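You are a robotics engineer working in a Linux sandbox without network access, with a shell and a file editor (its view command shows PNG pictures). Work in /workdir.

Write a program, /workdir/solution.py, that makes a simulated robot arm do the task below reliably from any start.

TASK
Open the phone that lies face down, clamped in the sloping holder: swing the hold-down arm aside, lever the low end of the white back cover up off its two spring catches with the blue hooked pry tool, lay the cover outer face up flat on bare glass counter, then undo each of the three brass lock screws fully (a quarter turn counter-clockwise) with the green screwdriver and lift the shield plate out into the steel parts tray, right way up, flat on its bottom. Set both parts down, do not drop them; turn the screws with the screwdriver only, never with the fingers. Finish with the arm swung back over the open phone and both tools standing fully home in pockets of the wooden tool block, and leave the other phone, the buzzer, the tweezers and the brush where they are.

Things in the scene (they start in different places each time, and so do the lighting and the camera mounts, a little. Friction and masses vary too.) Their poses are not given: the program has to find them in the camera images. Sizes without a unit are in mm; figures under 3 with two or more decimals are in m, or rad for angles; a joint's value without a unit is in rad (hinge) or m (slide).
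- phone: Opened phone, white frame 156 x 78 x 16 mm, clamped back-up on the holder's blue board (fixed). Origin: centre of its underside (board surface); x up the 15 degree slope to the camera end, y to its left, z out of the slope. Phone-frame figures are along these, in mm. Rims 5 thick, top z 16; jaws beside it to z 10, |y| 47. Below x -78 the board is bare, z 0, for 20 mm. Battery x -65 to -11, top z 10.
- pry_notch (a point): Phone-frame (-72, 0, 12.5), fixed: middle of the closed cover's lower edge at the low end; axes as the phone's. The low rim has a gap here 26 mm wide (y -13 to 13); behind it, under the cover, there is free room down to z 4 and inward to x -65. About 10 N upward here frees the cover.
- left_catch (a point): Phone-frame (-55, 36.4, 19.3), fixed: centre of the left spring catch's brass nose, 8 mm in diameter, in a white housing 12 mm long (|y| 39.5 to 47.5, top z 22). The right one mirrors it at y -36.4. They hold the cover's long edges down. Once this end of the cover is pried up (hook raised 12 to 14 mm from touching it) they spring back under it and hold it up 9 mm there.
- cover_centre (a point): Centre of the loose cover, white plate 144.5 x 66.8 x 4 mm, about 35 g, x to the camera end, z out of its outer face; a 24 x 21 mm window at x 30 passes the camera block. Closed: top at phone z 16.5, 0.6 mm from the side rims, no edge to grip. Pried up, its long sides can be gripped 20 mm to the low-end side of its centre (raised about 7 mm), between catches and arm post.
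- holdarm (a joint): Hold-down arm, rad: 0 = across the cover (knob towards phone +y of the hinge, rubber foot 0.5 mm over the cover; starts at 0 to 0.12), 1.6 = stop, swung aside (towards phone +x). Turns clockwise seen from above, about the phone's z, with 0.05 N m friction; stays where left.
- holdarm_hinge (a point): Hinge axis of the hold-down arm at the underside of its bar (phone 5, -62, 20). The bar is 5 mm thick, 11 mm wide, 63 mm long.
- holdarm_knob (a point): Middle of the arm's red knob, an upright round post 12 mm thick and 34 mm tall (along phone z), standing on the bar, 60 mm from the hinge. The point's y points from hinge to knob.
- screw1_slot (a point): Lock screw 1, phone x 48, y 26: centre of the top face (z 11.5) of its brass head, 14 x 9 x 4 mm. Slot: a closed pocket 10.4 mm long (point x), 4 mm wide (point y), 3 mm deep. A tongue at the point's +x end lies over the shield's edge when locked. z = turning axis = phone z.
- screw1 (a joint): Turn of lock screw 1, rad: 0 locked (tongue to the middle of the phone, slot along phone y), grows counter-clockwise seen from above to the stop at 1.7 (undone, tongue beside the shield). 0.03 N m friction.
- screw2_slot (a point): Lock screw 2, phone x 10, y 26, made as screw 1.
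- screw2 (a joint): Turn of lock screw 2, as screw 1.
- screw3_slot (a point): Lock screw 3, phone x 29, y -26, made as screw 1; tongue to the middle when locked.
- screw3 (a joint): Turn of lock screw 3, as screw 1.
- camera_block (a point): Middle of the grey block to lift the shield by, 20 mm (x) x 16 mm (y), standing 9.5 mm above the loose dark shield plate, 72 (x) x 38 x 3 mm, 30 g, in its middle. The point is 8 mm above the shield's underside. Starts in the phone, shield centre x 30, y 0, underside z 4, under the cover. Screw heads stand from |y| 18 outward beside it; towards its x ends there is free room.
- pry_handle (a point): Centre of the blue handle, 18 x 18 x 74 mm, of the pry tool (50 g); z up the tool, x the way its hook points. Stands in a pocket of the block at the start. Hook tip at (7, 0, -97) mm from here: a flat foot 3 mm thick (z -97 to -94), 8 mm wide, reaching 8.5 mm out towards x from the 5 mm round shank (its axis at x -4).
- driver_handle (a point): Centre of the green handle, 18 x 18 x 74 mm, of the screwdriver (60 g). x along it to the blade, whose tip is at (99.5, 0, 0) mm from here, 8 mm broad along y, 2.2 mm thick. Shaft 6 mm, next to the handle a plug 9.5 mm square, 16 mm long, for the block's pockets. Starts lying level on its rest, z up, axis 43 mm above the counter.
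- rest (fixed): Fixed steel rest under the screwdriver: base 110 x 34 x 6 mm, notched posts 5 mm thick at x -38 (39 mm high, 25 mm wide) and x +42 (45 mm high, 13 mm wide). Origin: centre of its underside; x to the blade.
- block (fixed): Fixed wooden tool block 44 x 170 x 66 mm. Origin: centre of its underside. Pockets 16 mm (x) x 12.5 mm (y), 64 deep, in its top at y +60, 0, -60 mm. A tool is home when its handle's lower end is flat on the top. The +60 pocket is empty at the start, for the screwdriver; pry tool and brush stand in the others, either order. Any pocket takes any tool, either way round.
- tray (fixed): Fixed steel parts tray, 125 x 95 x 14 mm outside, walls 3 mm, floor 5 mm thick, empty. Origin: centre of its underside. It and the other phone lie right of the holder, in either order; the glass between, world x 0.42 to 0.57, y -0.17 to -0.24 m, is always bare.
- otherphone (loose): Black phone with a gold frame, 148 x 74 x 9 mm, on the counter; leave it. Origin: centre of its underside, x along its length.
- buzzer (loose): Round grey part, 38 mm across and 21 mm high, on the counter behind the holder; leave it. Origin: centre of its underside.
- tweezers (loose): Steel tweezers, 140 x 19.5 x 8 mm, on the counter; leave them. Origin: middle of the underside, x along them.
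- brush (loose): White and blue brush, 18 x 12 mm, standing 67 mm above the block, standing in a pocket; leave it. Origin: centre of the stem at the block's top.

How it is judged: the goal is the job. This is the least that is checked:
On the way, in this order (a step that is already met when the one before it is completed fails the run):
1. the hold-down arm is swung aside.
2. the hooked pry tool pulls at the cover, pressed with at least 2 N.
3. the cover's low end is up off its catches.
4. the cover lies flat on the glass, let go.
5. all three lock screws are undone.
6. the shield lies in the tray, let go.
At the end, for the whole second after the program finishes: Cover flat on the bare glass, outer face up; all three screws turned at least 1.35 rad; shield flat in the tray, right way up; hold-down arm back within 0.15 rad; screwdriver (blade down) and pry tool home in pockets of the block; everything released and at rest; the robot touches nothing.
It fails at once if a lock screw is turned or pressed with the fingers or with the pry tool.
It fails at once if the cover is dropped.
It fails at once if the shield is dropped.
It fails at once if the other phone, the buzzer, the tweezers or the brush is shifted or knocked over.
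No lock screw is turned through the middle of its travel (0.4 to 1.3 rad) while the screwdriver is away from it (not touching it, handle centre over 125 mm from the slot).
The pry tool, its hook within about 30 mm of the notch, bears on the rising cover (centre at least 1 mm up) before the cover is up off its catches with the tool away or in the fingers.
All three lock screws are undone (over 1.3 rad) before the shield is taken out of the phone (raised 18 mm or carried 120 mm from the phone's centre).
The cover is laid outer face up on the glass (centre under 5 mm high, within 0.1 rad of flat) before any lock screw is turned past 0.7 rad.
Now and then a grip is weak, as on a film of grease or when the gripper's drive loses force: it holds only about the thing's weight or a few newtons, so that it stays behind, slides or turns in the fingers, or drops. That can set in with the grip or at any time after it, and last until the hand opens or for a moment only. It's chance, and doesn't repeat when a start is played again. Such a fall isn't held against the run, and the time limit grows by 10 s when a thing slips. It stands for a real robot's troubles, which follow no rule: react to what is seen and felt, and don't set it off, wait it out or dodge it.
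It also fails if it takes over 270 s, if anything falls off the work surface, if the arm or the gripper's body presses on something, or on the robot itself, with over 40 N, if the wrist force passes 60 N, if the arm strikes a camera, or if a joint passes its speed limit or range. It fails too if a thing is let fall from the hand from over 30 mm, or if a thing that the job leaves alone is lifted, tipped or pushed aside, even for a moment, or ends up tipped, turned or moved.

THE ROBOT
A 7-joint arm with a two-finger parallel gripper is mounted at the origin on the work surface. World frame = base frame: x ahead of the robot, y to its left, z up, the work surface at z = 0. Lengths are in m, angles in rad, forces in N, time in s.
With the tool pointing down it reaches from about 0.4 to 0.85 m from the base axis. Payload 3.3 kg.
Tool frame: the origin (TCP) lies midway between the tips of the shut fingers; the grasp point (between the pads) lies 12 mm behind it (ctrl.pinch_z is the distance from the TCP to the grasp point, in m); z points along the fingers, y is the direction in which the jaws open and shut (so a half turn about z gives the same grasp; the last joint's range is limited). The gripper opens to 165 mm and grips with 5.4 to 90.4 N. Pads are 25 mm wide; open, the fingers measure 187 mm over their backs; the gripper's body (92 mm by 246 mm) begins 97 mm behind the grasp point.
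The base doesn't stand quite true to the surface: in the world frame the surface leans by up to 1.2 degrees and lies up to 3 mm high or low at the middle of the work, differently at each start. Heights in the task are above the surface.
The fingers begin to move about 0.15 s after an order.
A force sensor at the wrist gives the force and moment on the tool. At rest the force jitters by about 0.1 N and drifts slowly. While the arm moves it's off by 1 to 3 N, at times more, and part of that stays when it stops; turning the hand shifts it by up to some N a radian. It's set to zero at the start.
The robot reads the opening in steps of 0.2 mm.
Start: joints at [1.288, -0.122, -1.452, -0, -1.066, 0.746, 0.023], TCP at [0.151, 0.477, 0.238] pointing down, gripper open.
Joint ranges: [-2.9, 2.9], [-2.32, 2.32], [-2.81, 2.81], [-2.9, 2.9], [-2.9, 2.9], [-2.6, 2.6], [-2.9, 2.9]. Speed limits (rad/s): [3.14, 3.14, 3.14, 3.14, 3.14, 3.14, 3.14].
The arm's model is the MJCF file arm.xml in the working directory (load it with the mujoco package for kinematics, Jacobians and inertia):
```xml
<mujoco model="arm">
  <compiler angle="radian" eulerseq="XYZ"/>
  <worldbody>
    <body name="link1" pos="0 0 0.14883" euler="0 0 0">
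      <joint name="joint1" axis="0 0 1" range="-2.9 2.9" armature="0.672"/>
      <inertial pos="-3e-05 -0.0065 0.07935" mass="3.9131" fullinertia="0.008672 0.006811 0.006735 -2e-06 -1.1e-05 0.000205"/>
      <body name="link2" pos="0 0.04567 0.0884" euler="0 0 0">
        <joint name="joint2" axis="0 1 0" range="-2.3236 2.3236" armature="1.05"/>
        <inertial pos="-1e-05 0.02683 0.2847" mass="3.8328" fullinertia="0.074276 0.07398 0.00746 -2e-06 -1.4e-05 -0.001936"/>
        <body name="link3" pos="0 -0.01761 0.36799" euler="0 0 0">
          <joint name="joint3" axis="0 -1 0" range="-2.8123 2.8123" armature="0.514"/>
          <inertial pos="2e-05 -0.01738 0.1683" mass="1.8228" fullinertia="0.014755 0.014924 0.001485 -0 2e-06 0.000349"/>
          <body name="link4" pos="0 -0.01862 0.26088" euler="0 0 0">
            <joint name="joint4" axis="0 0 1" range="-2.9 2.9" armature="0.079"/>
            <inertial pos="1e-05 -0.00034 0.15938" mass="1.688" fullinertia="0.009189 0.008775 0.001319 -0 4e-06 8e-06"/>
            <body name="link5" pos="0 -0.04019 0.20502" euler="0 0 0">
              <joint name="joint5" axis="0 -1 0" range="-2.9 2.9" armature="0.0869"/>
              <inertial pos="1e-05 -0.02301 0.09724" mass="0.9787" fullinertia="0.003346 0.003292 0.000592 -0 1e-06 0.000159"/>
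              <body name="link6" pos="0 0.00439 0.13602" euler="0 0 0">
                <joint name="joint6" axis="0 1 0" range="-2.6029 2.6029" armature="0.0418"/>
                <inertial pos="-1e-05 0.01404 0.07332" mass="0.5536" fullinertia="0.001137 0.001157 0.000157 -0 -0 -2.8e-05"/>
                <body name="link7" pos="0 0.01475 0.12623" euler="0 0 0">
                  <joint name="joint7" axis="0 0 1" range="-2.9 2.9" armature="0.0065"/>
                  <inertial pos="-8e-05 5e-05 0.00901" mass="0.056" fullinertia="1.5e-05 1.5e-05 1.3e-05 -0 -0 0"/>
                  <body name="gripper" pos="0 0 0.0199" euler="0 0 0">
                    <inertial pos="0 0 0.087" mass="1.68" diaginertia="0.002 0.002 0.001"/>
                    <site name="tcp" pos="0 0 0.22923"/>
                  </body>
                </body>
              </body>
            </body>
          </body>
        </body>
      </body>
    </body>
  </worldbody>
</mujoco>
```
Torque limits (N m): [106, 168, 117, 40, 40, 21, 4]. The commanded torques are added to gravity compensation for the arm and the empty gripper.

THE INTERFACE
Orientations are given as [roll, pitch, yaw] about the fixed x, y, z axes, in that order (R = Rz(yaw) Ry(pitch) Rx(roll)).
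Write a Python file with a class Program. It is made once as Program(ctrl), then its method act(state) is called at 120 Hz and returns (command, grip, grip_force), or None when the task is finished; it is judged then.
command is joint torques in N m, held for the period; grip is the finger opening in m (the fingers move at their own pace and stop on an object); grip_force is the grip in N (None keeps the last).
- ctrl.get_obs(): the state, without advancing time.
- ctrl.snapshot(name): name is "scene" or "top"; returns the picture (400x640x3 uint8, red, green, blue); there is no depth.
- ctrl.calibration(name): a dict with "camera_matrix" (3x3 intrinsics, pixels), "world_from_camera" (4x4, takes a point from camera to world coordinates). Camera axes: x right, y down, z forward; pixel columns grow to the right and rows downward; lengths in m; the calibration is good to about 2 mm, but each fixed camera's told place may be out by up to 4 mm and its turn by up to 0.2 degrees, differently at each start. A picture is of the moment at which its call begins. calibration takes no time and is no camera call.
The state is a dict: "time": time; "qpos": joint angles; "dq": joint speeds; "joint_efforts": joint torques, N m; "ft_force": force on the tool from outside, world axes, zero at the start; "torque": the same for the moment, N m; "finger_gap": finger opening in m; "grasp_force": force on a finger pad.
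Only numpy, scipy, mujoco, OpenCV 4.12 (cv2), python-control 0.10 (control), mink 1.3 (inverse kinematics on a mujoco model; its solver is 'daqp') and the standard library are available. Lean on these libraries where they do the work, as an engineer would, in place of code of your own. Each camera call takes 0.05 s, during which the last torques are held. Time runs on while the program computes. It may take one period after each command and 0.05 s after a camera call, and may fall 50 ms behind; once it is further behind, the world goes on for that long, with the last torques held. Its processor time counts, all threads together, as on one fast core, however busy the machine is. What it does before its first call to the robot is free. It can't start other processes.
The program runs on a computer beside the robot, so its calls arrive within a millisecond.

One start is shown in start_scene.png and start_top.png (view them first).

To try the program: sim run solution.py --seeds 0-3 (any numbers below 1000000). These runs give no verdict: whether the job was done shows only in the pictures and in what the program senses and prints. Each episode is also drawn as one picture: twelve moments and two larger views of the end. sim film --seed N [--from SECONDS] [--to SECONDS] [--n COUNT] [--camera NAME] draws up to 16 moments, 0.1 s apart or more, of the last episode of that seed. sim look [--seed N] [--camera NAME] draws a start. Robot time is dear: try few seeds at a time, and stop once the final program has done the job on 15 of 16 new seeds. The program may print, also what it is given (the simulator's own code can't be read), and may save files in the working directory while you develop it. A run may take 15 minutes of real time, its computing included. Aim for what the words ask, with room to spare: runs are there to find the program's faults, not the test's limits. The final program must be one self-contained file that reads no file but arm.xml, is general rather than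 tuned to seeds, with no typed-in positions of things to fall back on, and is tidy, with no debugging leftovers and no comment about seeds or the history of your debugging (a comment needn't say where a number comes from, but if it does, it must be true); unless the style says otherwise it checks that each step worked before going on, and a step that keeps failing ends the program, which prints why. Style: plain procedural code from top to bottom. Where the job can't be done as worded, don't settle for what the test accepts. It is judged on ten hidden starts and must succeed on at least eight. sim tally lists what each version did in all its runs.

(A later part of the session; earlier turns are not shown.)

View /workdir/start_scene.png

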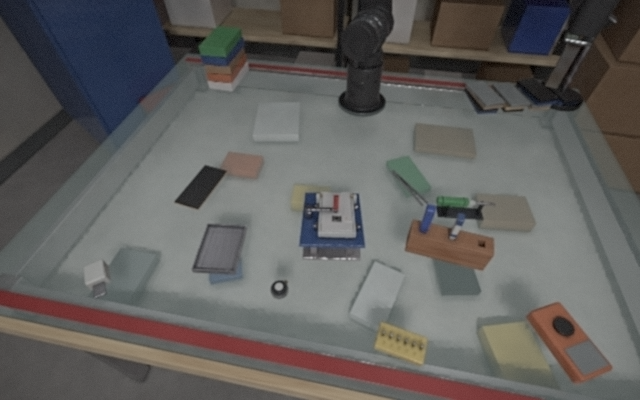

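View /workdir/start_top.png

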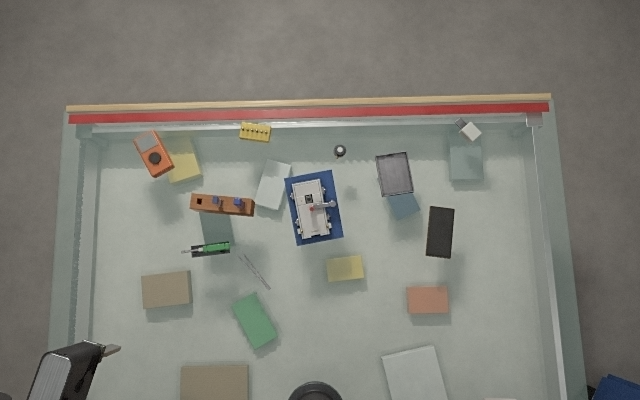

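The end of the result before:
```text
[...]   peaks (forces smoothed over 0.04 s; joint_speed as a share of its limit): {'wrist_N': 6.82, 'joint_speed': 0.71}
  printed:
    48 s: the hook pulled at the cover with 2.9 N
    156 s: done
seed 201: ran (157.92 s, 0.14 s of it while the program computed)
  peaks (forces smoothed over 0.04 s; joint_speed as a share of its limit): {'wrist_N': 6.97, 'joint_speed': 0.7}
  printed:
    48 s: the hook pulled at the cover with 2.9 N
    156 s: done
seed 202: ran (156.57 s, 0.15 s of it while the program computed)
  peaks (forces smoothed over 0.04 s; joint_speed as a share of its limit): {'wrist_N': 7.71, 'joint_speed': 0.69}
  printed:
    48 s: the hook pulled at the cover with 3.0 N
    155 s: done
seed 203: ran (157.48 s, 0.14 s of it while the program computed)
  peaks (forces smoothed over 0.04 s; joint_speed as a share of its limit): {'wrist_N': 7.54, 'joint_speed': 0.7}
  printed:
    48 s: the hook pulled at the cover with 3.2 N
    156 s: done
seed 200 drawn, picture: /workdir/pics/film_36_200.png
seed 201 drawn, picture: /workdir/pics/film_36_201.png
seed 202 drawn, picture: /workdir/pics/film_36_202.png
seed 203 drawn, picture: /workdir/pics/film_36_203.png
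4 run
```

```bash
cd /workdir && cat > dev/ends.py <<'E'
import sys,glob,cv2,numpy as np,os
rows=[]
for s in sys.argv[1:]:
    f=max(glob.glob(f'pics/film_*_{s}.png'),key=os.path.getmtime); im=cv2.imread(f)[675:]
    a=cv2.resize(im[120:340,120:500],None,fx=2.6,fy=2.6,interpolation=cv2.INTER_CUBIC)
    b=cv2.resize(im[140:390,710:1150],None,fx=572/250,fy=572/250,interpolation=cv2.INTER_CUBIC)
    r=np.hstack([a[:572],b[:572]]); cv2.putText(r,s,(5,25),0,1,(0,0,255),2); rows.append(r)
cv2.imwrite('/tmp/e.png',np.vstack(rows))
E
python dev/ends.py 200 201 202 203
```

View /tmp/e.png

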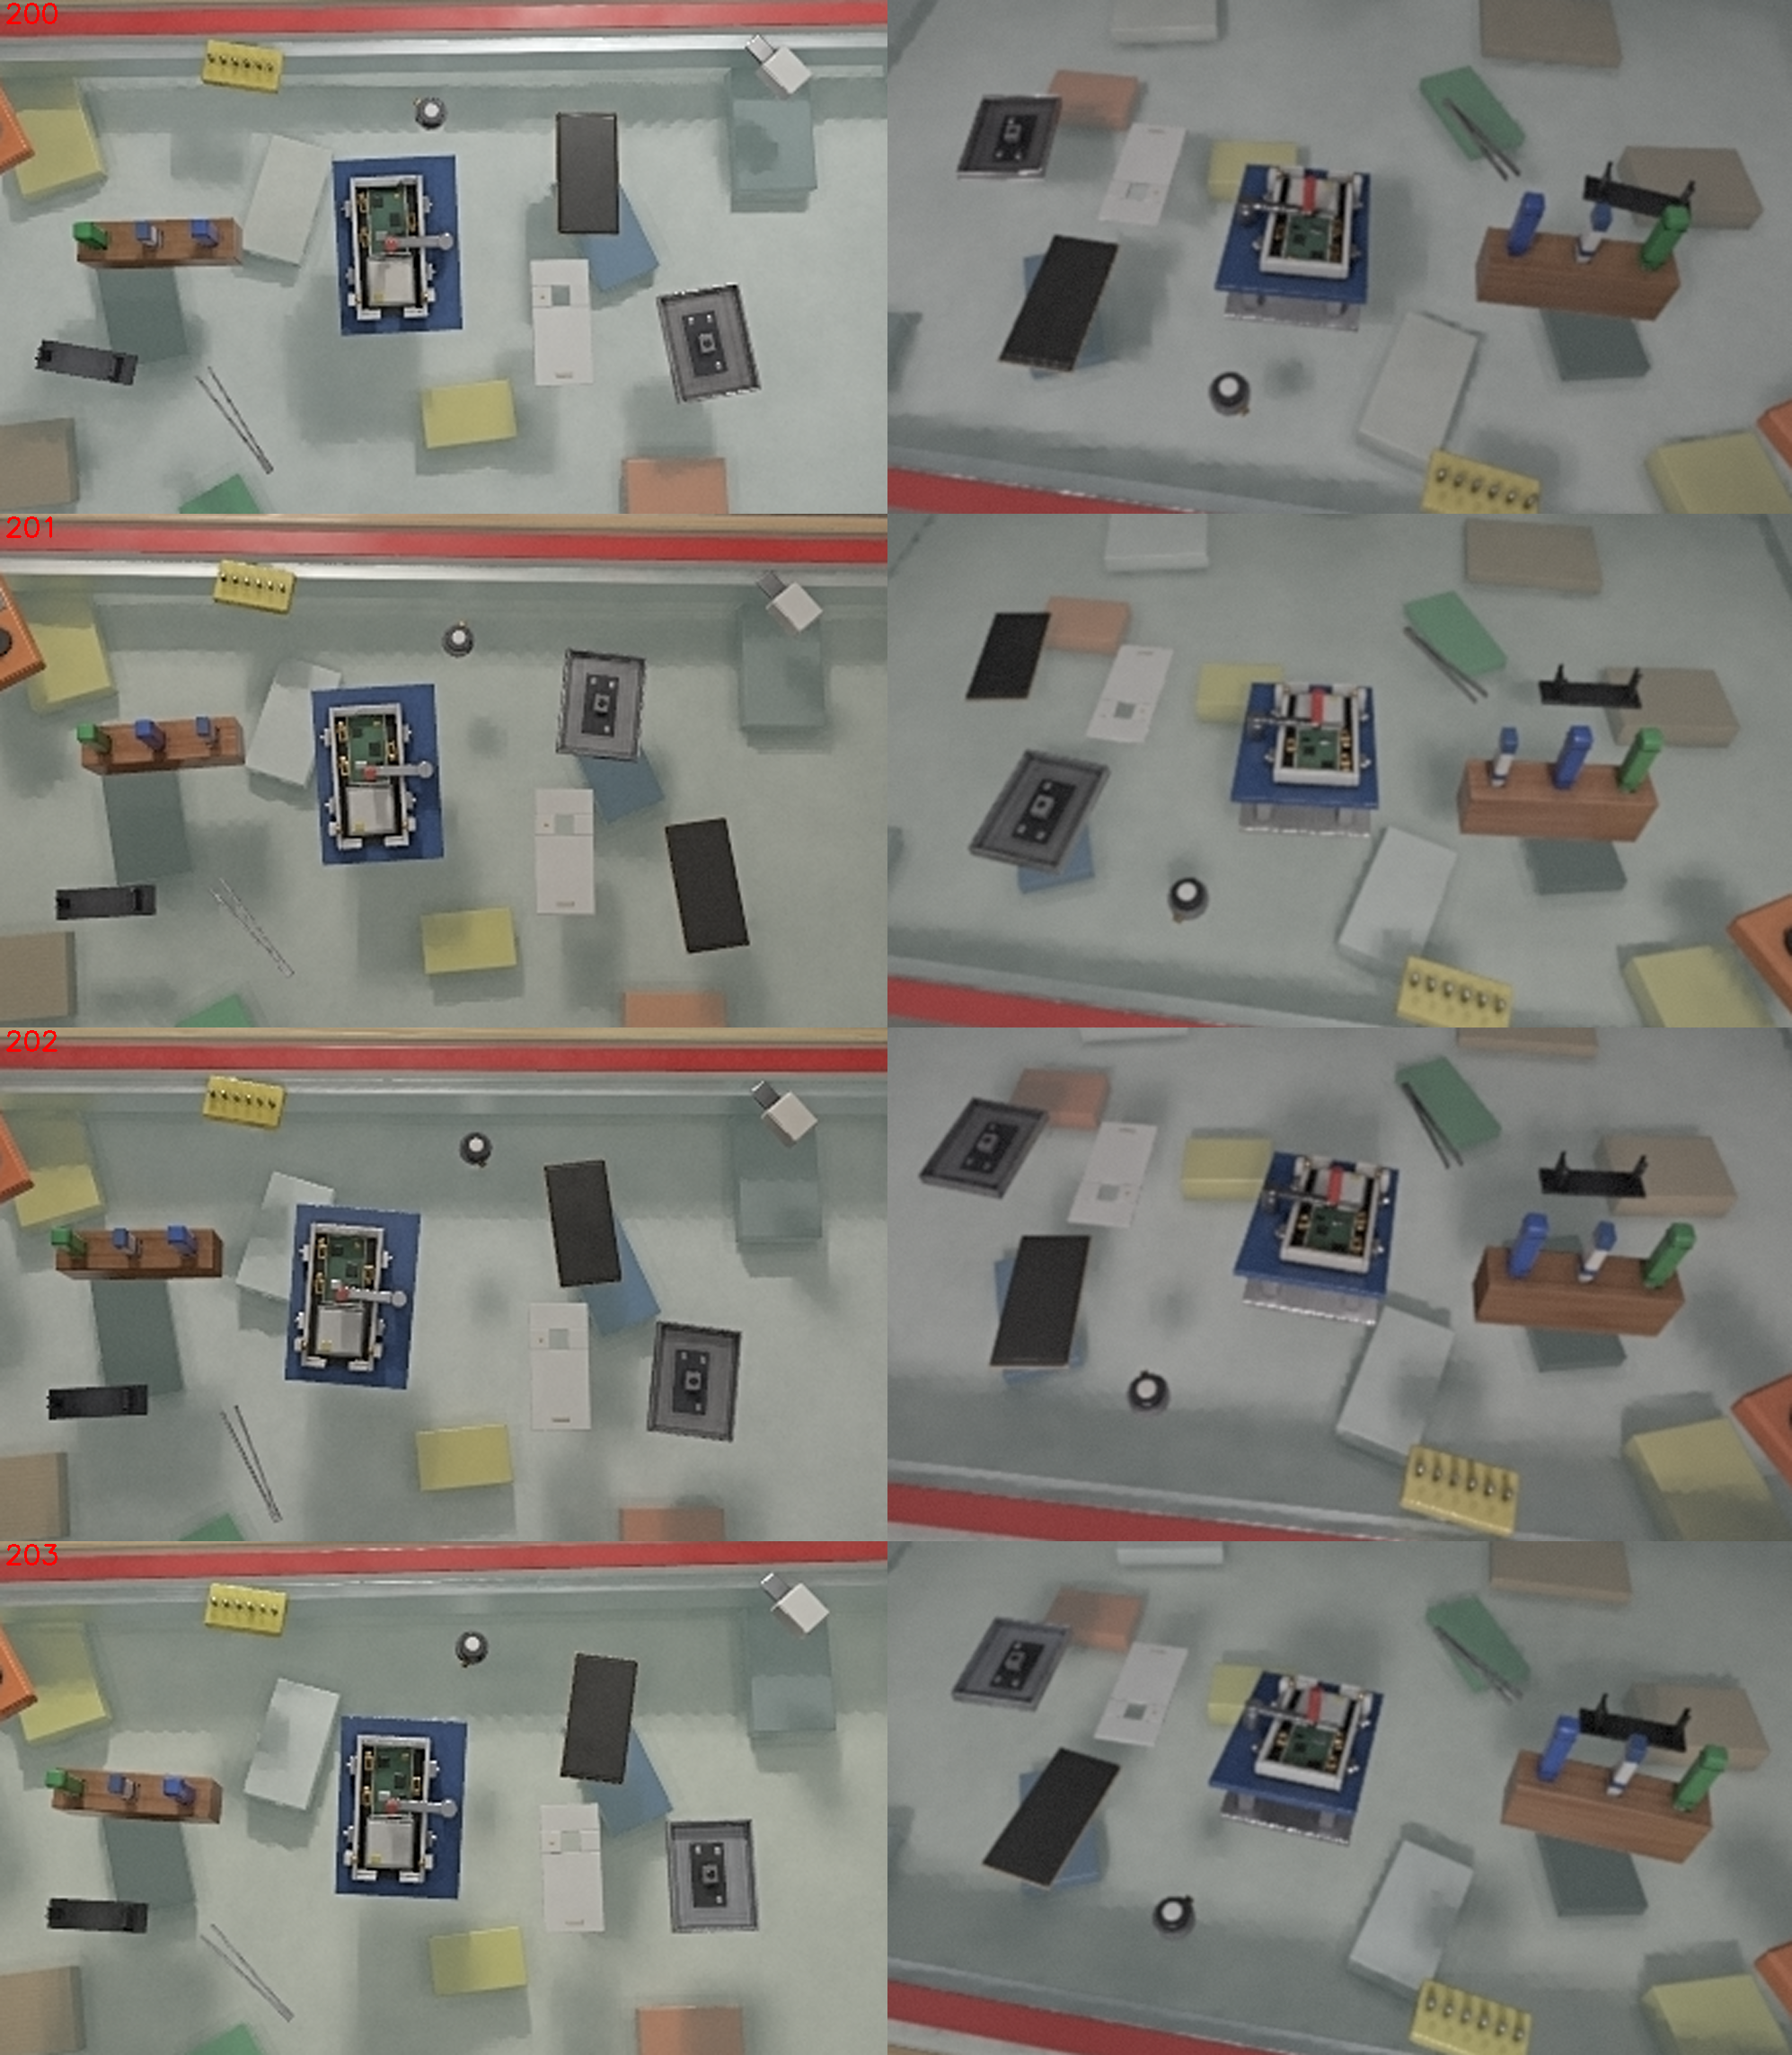

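```bash
cd /workdir && sim run solution.py --seeds 204-207; python dev/ends.py 204 205 206 207
```

View /tmp/e.png

```text
seed 204: ran (164.53 s, 0.16 s of it while the program computed)
  peaks (forces smoothed over 0.04 s; joint_speed as a share of its limit): {'wrist_N': 6.65, 'joint_speed': 0.69}
  printed:
    38 s: pry_cover: the grip on the pry tool is weak
    42 s: pry_cover: the grip on the pry tool is weak
    56 s: the hook pulled at the cover with 2.6 N
    163 s: done
seed 205: ran (173.5 s, 0.15 s of it while the program computed)
  peaks (forces smoothed over 0.04 s; joint_speed as a share of its limit): {'wrist_N': 8.89, 'joint_speed': 0.69}
  printed:
    48 s: the hook pulled at the cover with 2.9 N
    76 s: stow: the grip on the screwdriver is weak
    172 s: done
seed 206: ran (159.2 s, 0.15 s of it while the program computed)
  peaks (forces smoothed over 0.04 s; joint_speed as a share of its limit): {'wrist_N': 8.01, 'joint_speed': 0.7}
  printed:
    49 s: the hook pulled at the cover with 3.0 N
    158 s: done
seed 207: ran (156.89 s, 0.17 s of it while the program computed)
  peaks (forces smoothed over 0.04 s; joint_speed as a share of its limit): {'wrist_N': 7.61, 'joint_speed': 0.71}
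  printed:
    48 s: the hook pulled at the cover with 2.9 N
    155 s: done
seed 204 drawn, picture: /workdir/pics/film_40_204.png
seed 205 drawn, picture: /workdir/pics/film_40_205.png
seed 206 drawn, picture: /workdir/pics/film_40_206.png
seed 207 drawn, picture: /workdir/pics/film_40_207.png
4 run
```

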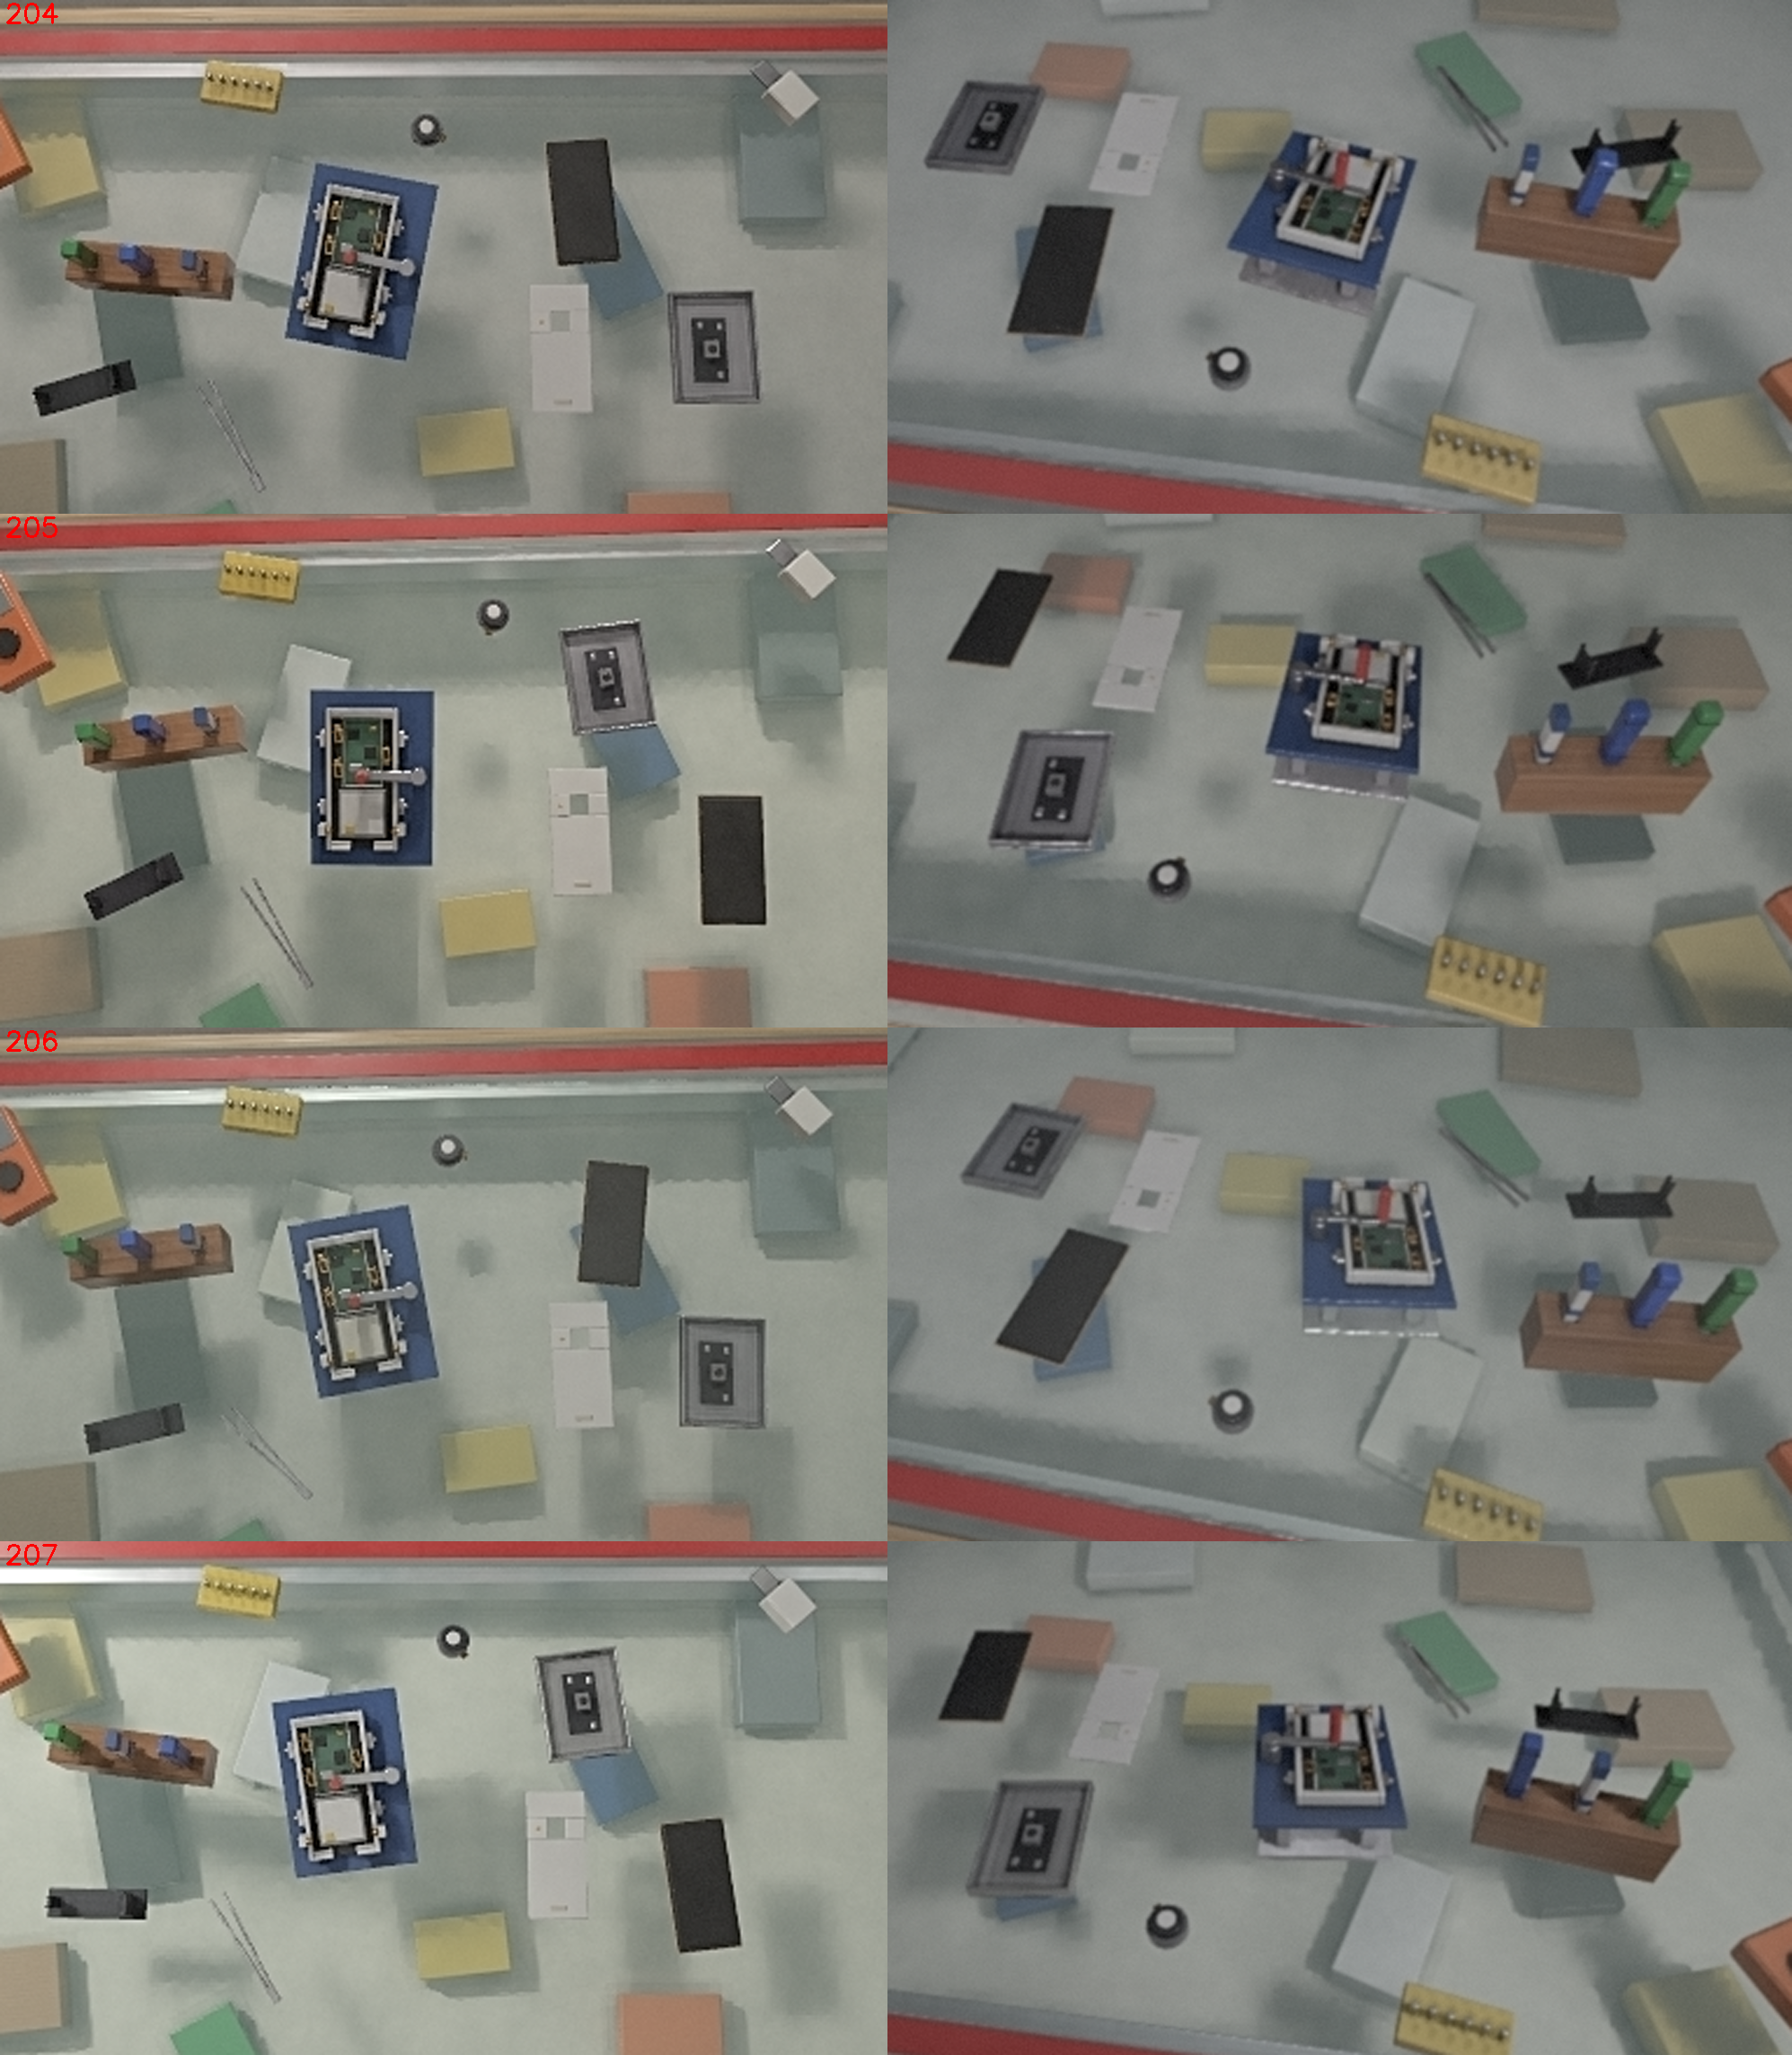

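```bash
cd /workdir && sim run solution.py --seeds 208-211; python dev/ends.py 208 209 210 211
```

View /tmp/e.png

```text
seed 208: ran (178.72 s, 0.14 s of it while the program computed)
  peaks (forces smoothed over 0.04 s; joint_speed as a share of its limit): {'wrist_N': 7.69, 'joint_speed': 0.73}
  printed:
    48 s: the hook pulled at the cover with 2.6 N
    94 s: undo_screws: the grip on the screwdriver is weak
    177 s: done
seed 209: ran (157.44 s, 0.16 s of it while the program computed)
  peaks (forces smoothed over 0.04 s; joint_speed as a share of its limit): {'wrist_N': 9.49, 'joint_speed': 0.69}
  printed:
    47 s: the hook pulled at the cover with 3.1 N
    156 s: done
seed 210: ran (166.78 s, 0.15 s of it while the program computed)
  peaks (forces smoothed over 0.04 s; joint_speed as a share of its limit): {'wrist_N': 8.05, 'joint_speed': 0.69}
  printed:
    48 s: the hook pulled at the cover with 3.1 N
    90 s: undo_screws: the grip on the screwdriver is weak
    141 s: move_shield: the grip on the shield is weak
    165 s: done
seed 211: ran (161.8 s, 0.14 s of it while the program computed)
  peaks (forces smoothed over 0.04 s; joint_speed as a share of its limit): {'wrist_N': 6.25, 'joint_speed': 0.7}
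  printed:
    48 s: the hook pulled at the cover with 3.0 N
    63 s: lay_cover: the grip on the cover is weak
    160 s: done
seed 208 drawn, picture: /workdir/pics/film_44_208.png
seed 209 drawn, picture: /workdir/pics/film_44_209.png
seed 210 drawn, picture: /workdir/pics/film_44_210.png
seed 211 drawn, picture: /workdir/pics/film_44_211.png
4 run
```

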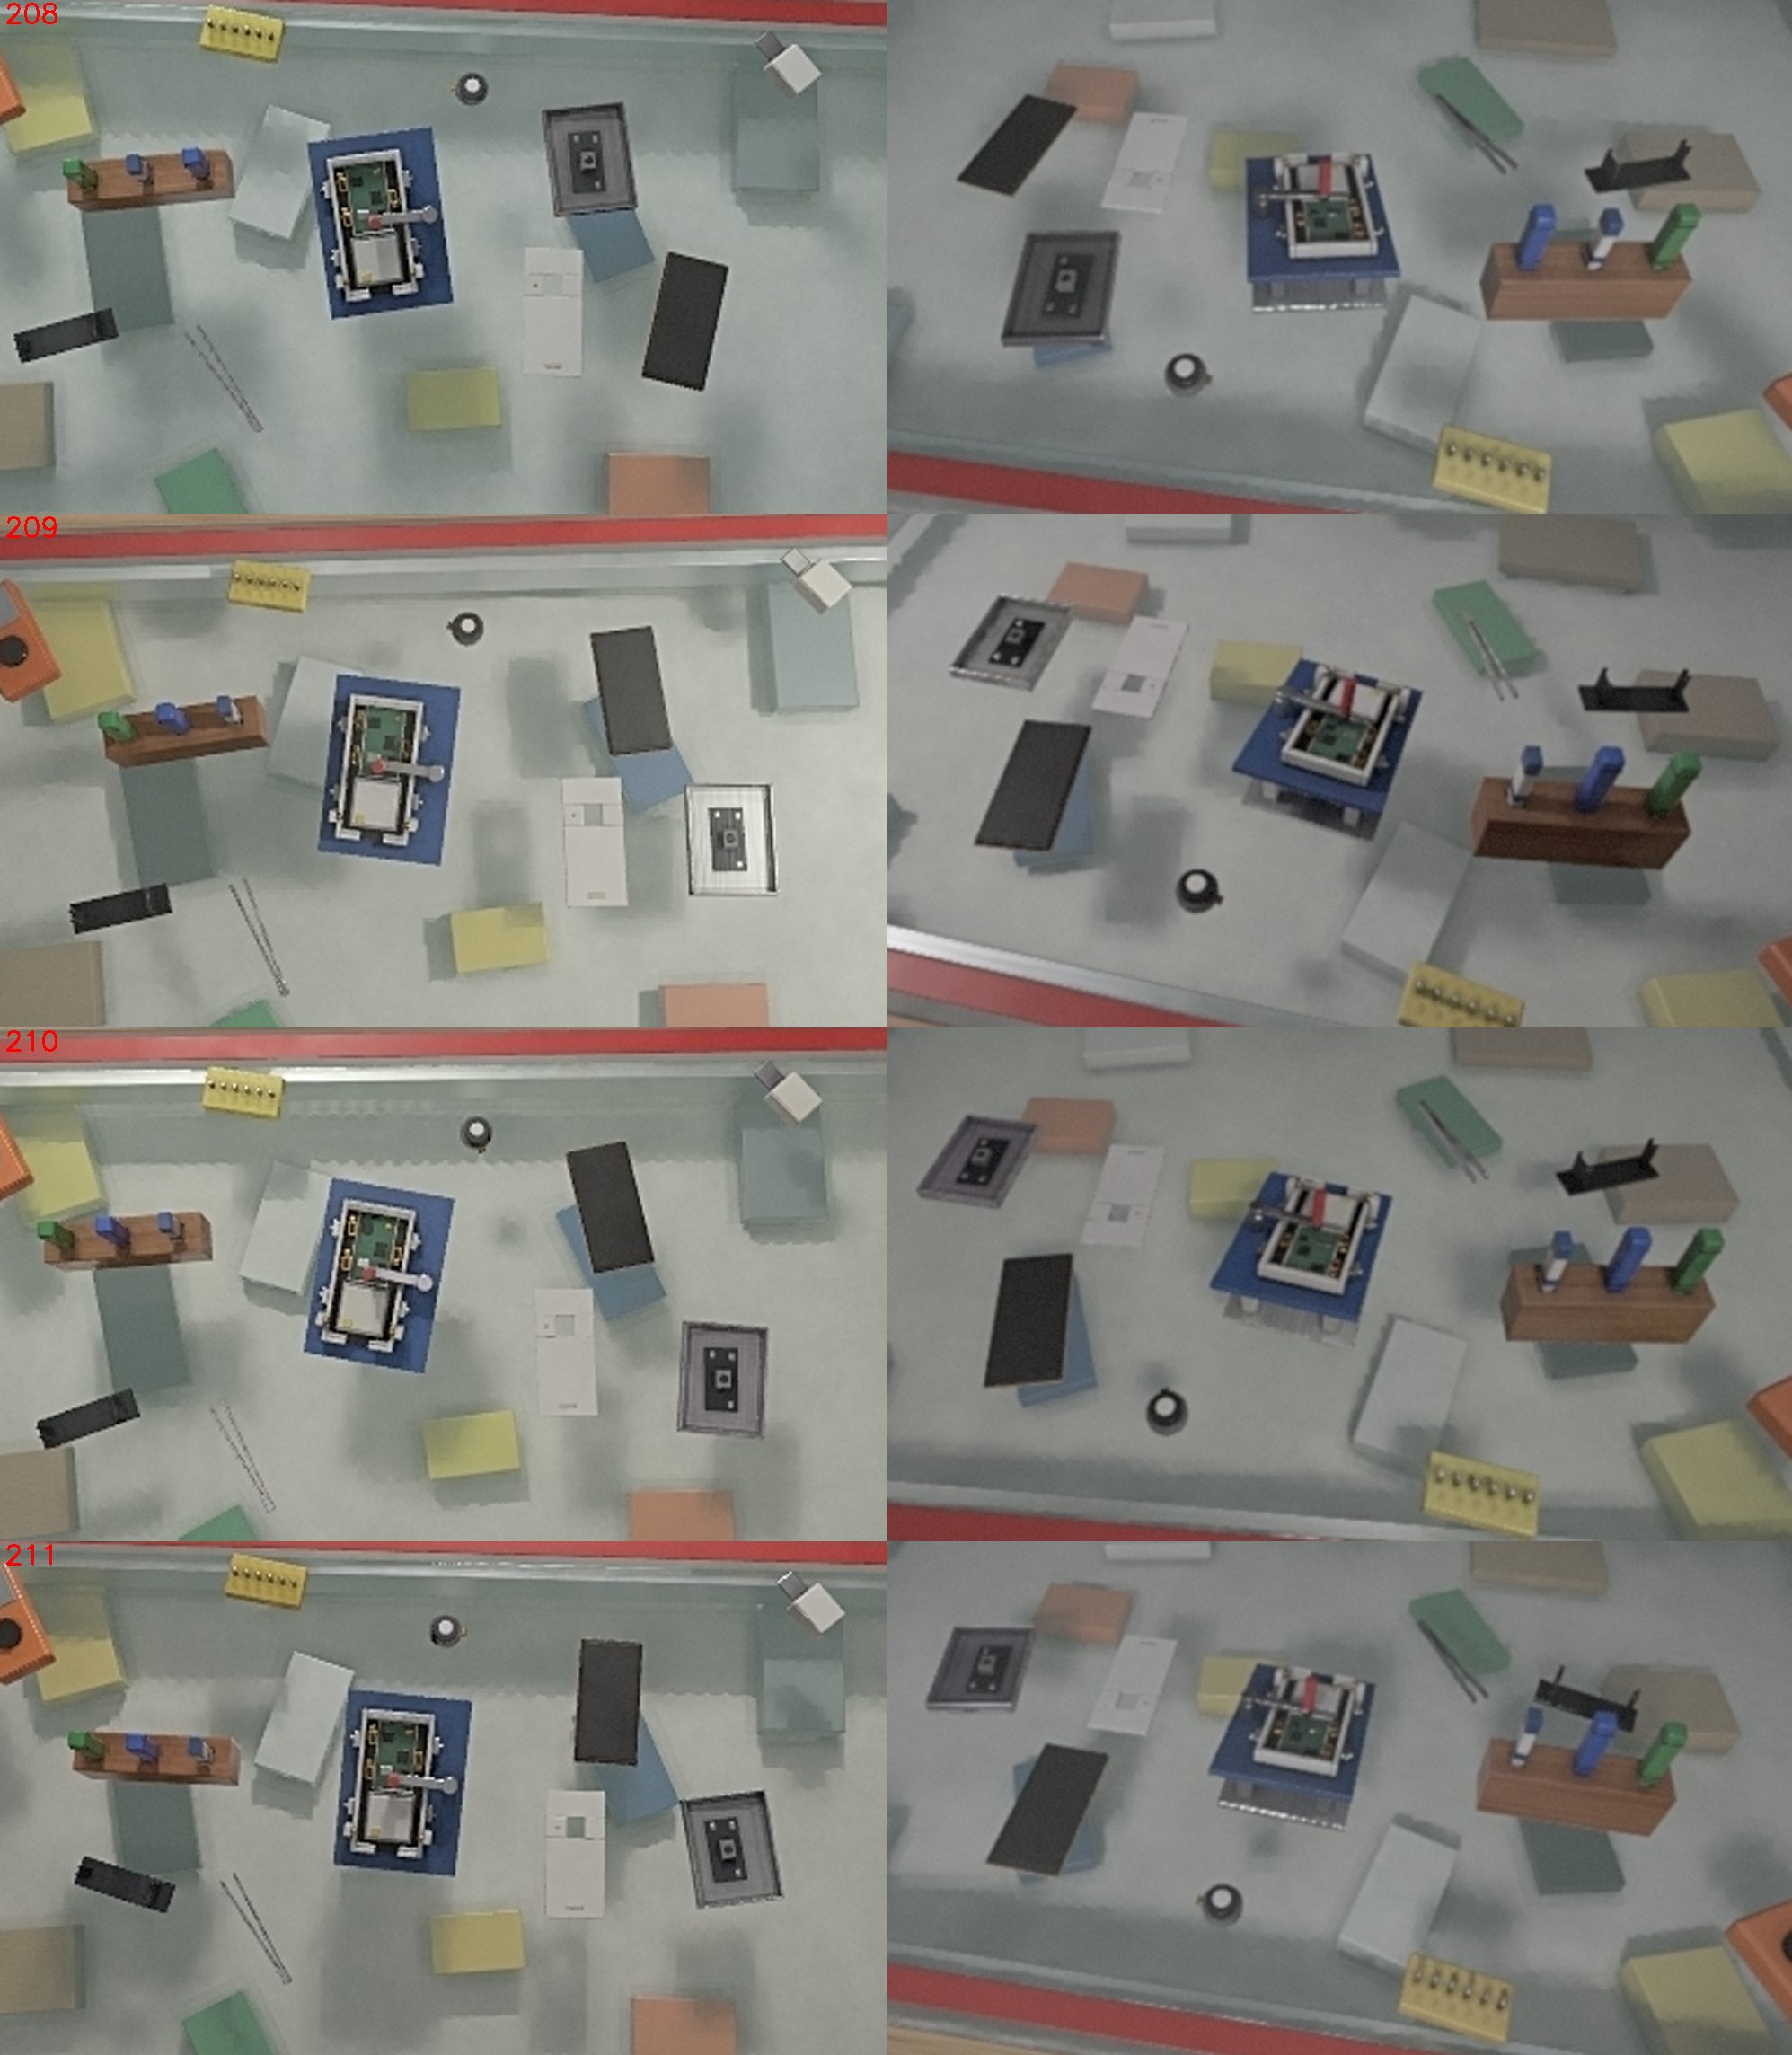

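```bash
cd /workdir && sim run solution.py --seeds 212-215; python dev/ends.py 212 213 214 215; sim tally | tail -6
```

View /tmp/e.png

```text
seed 212: ran (155.85 s, 0.13 s of it while the program computed)
  peaks (forces smoothed over 0.04 s; joint_speed as a share of its limit): {'wrist_N': 7.03, 'joint_speed': 0.69}
  printed:
    47 s: the hook pulled at the cover with 2.7 N
    154 s: done
seed 213: ran (180.95 s, 0.17 s of it while the program computed)
  peaks (forces smoothed over 0.04 s; joint_speed as a share of its limit): {'wrist_N': 7.5, 'joint_speed': 0.7}
  printed:
    48 s: the hook pulled at the cover with 2.6 N
    179 s: done
seed 214: ran (157.47 s, 0.16 s of it while the program computed)
  peaks (forces smoothed over 0.04 s; joint_speed as a share of its limit): {'wrist_N': 7.75, 'joint_speed': 0.71}
  printed:
    48 s: the hook pulled at the cover with 2.8 N
    156 s: done
seed 215: ran (157.02 s, 0.17 s of it while the program computed)
  peaks (forces smoothed over 0.04 s; joint_speed as a share of its limit): {'wrist_N': 7.48, 'joint_speed': 0.69}
  printed:
    48 s: the hook pulled at the cover with 3.2 N
    155 s: done
seed 212 drawn, picture: /workdir/pics/film_48_212.png
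seed 213 drawn, picture: /workdir/pics/film_48_213.png
seed 214 drawn, picture: /workdir/pics/film_48_214.png
seed 215 drawn, picture: /workdir/pics/film_48_215.png
4 run
version 15, dev/try.py: 1 runs, on seeds 7; peak wrist force 13 N, highest fall 0 mm, largest shift of a thing to be left alone 0 mm
version 16, dev/try.py: 1 runs, on seeds 6; peak wrist force 23 N, highest fall 92 mm, largest shift of a thing to be left alone 0 mm
version 17, dev/try.py: 1 runs, on seeds 7; peak wrist force 8 N, highest fall 60 mm, largest shift of a thing to be left alone 0 mm
version 18, dev/try.py: 1 runs, on seeds 8; peak wrist force 15 N, highest fall 0 mm, largest shift of a thing to be left alone 0 mm
version 19, dev/try.py: 2 runs, on seeds 100-101; peak wrist force 10 N, highest fall 0 mm, largest shift of a thing to be left alone 0 mm
version 20, solution.py as it stands: 16 runs, on seeds 200-215; peak wrist force 10 N, highest fall 0 mm, largest shift of a thing to be left alone 0 mm
```

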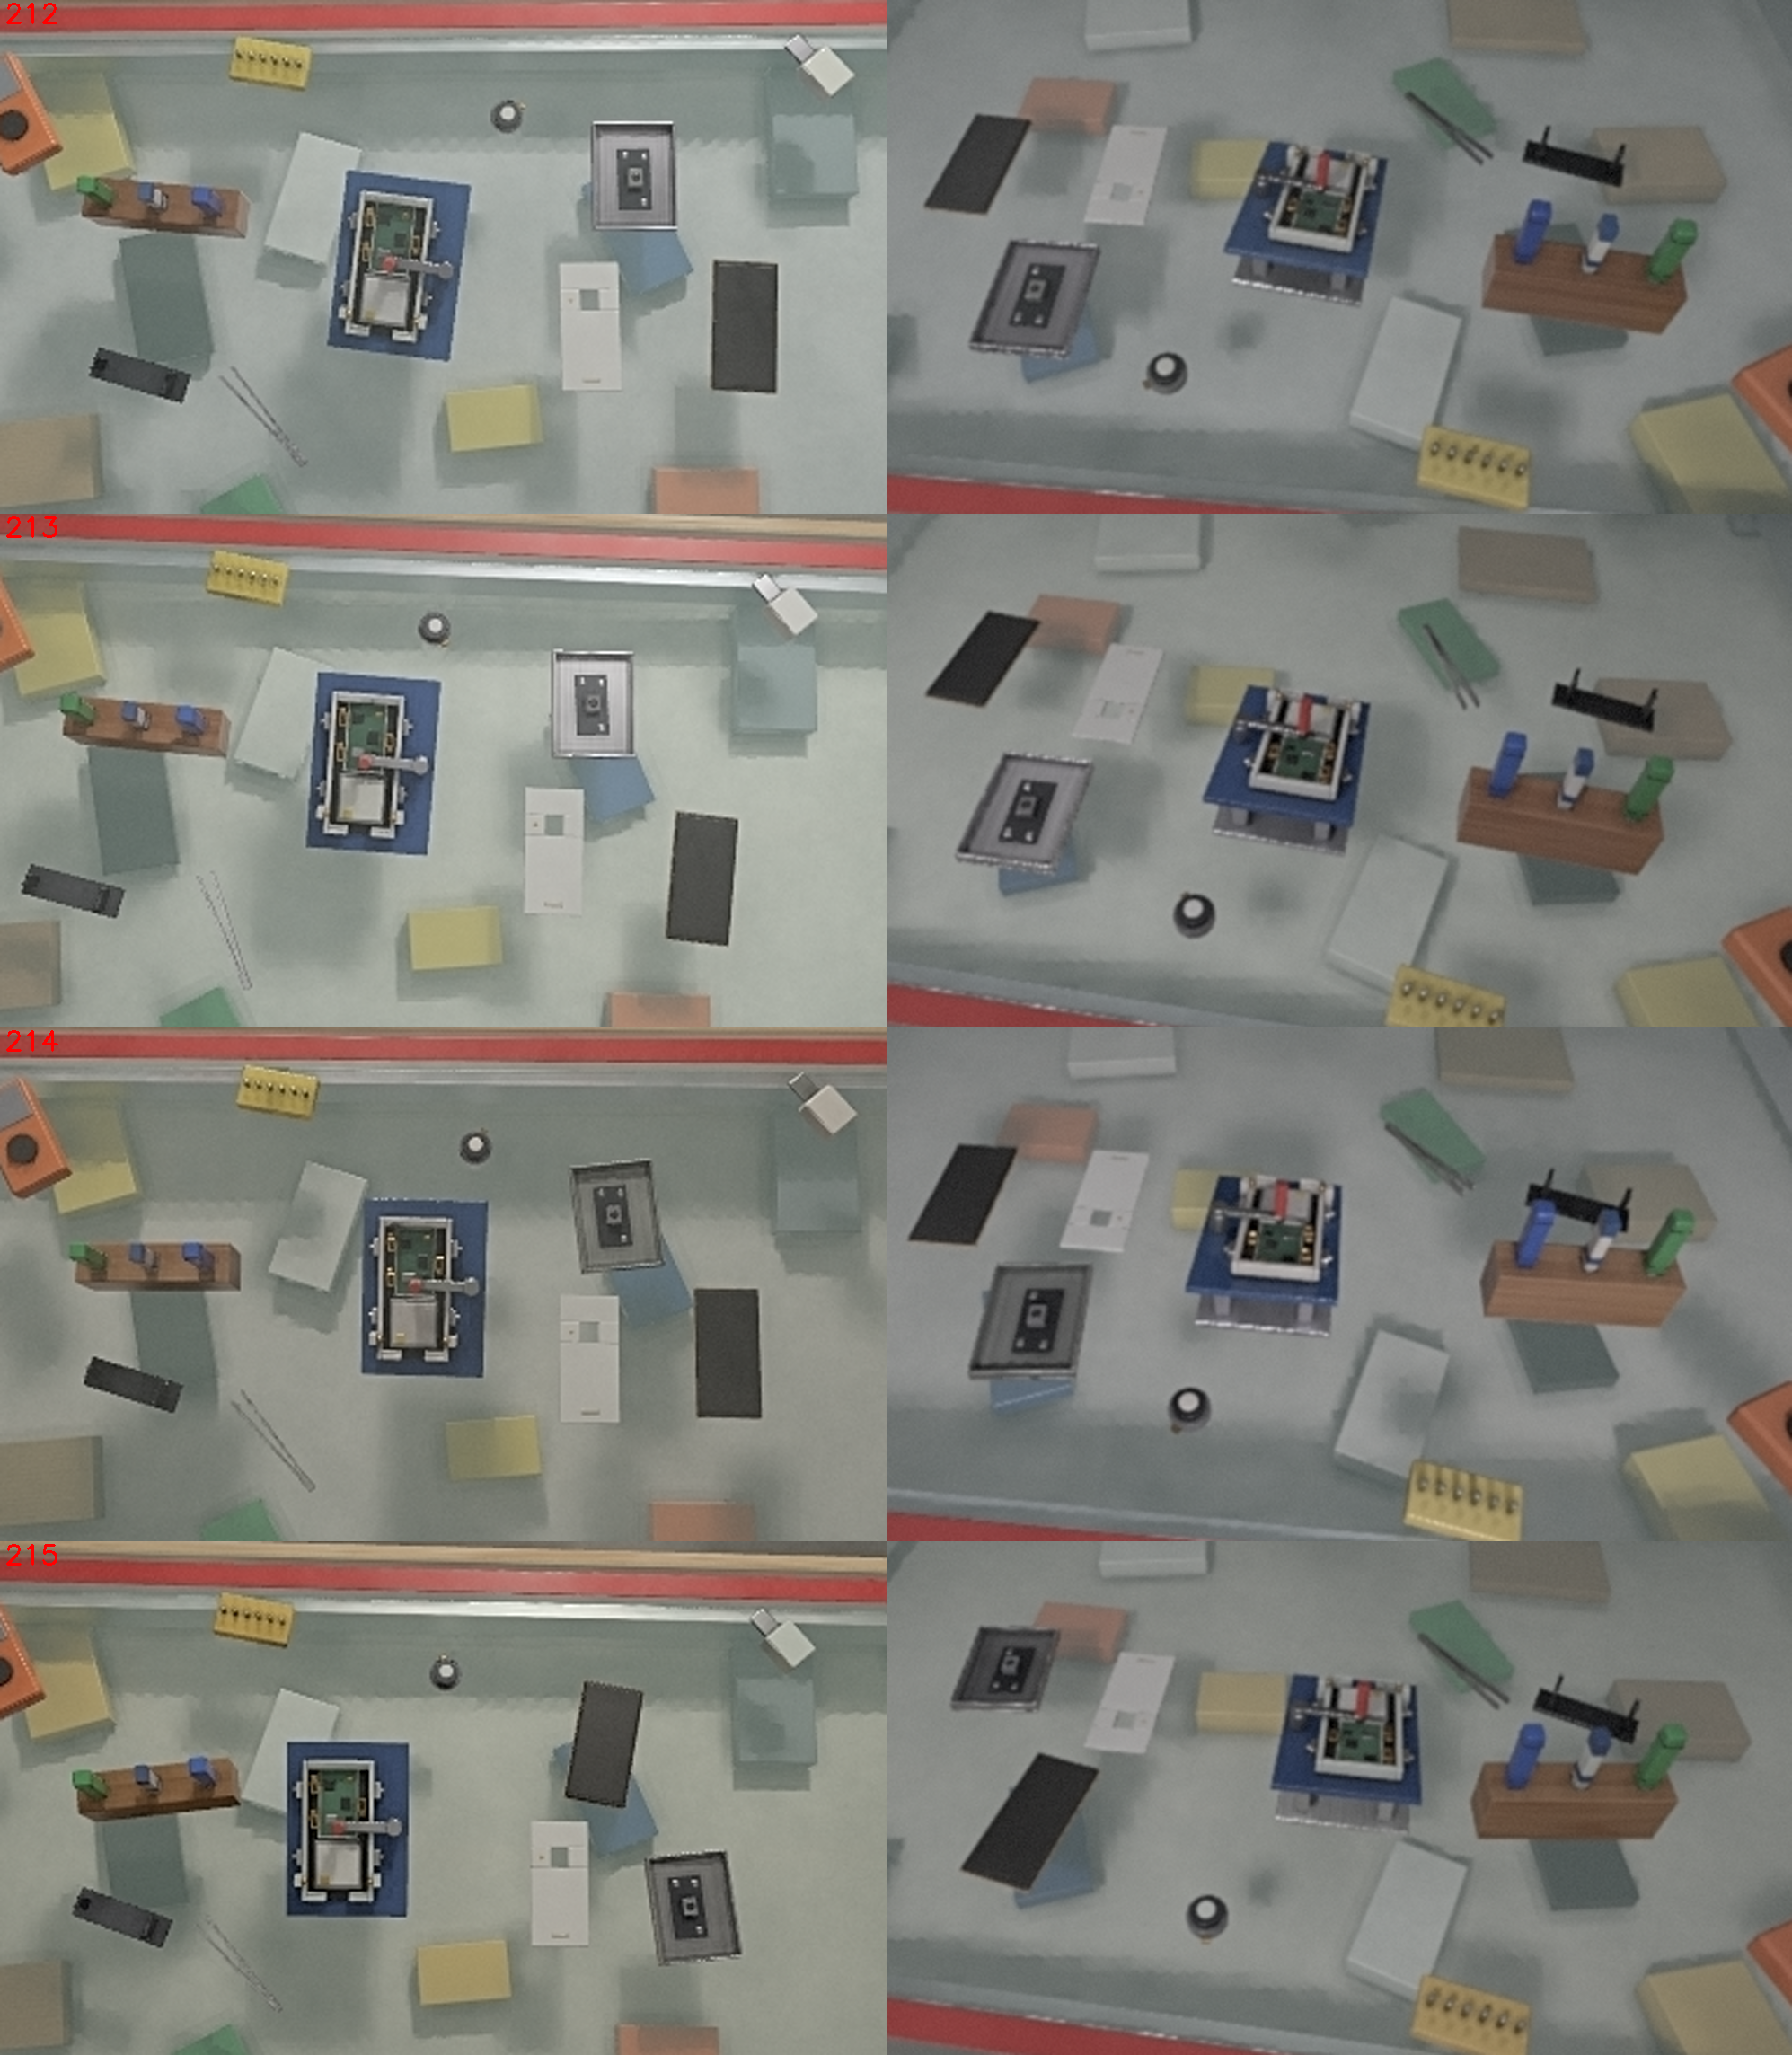

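```bash
cd /workdir && sim film --seed 213 --from 72 --to 120 --n 16; grep -n -i -E "seed|dbg|debug" solution.py; grep -n "open(\|from_xml" solution.py
```

```text
picture: /workdir/pics/part_5_213.png
77:model = mujoco.MjModel.from_xml_path("arm.xml")
```

View /workdir/pics/part_5_213.png

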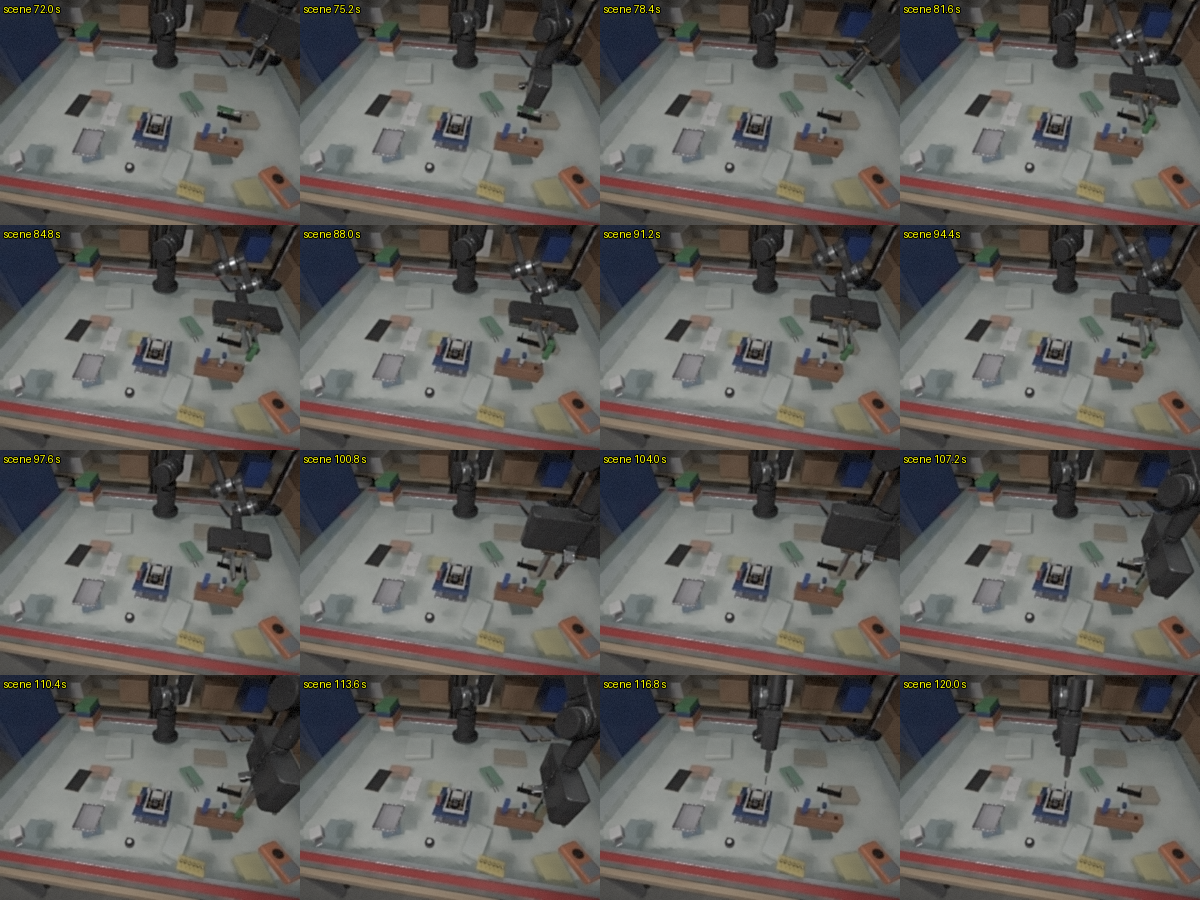

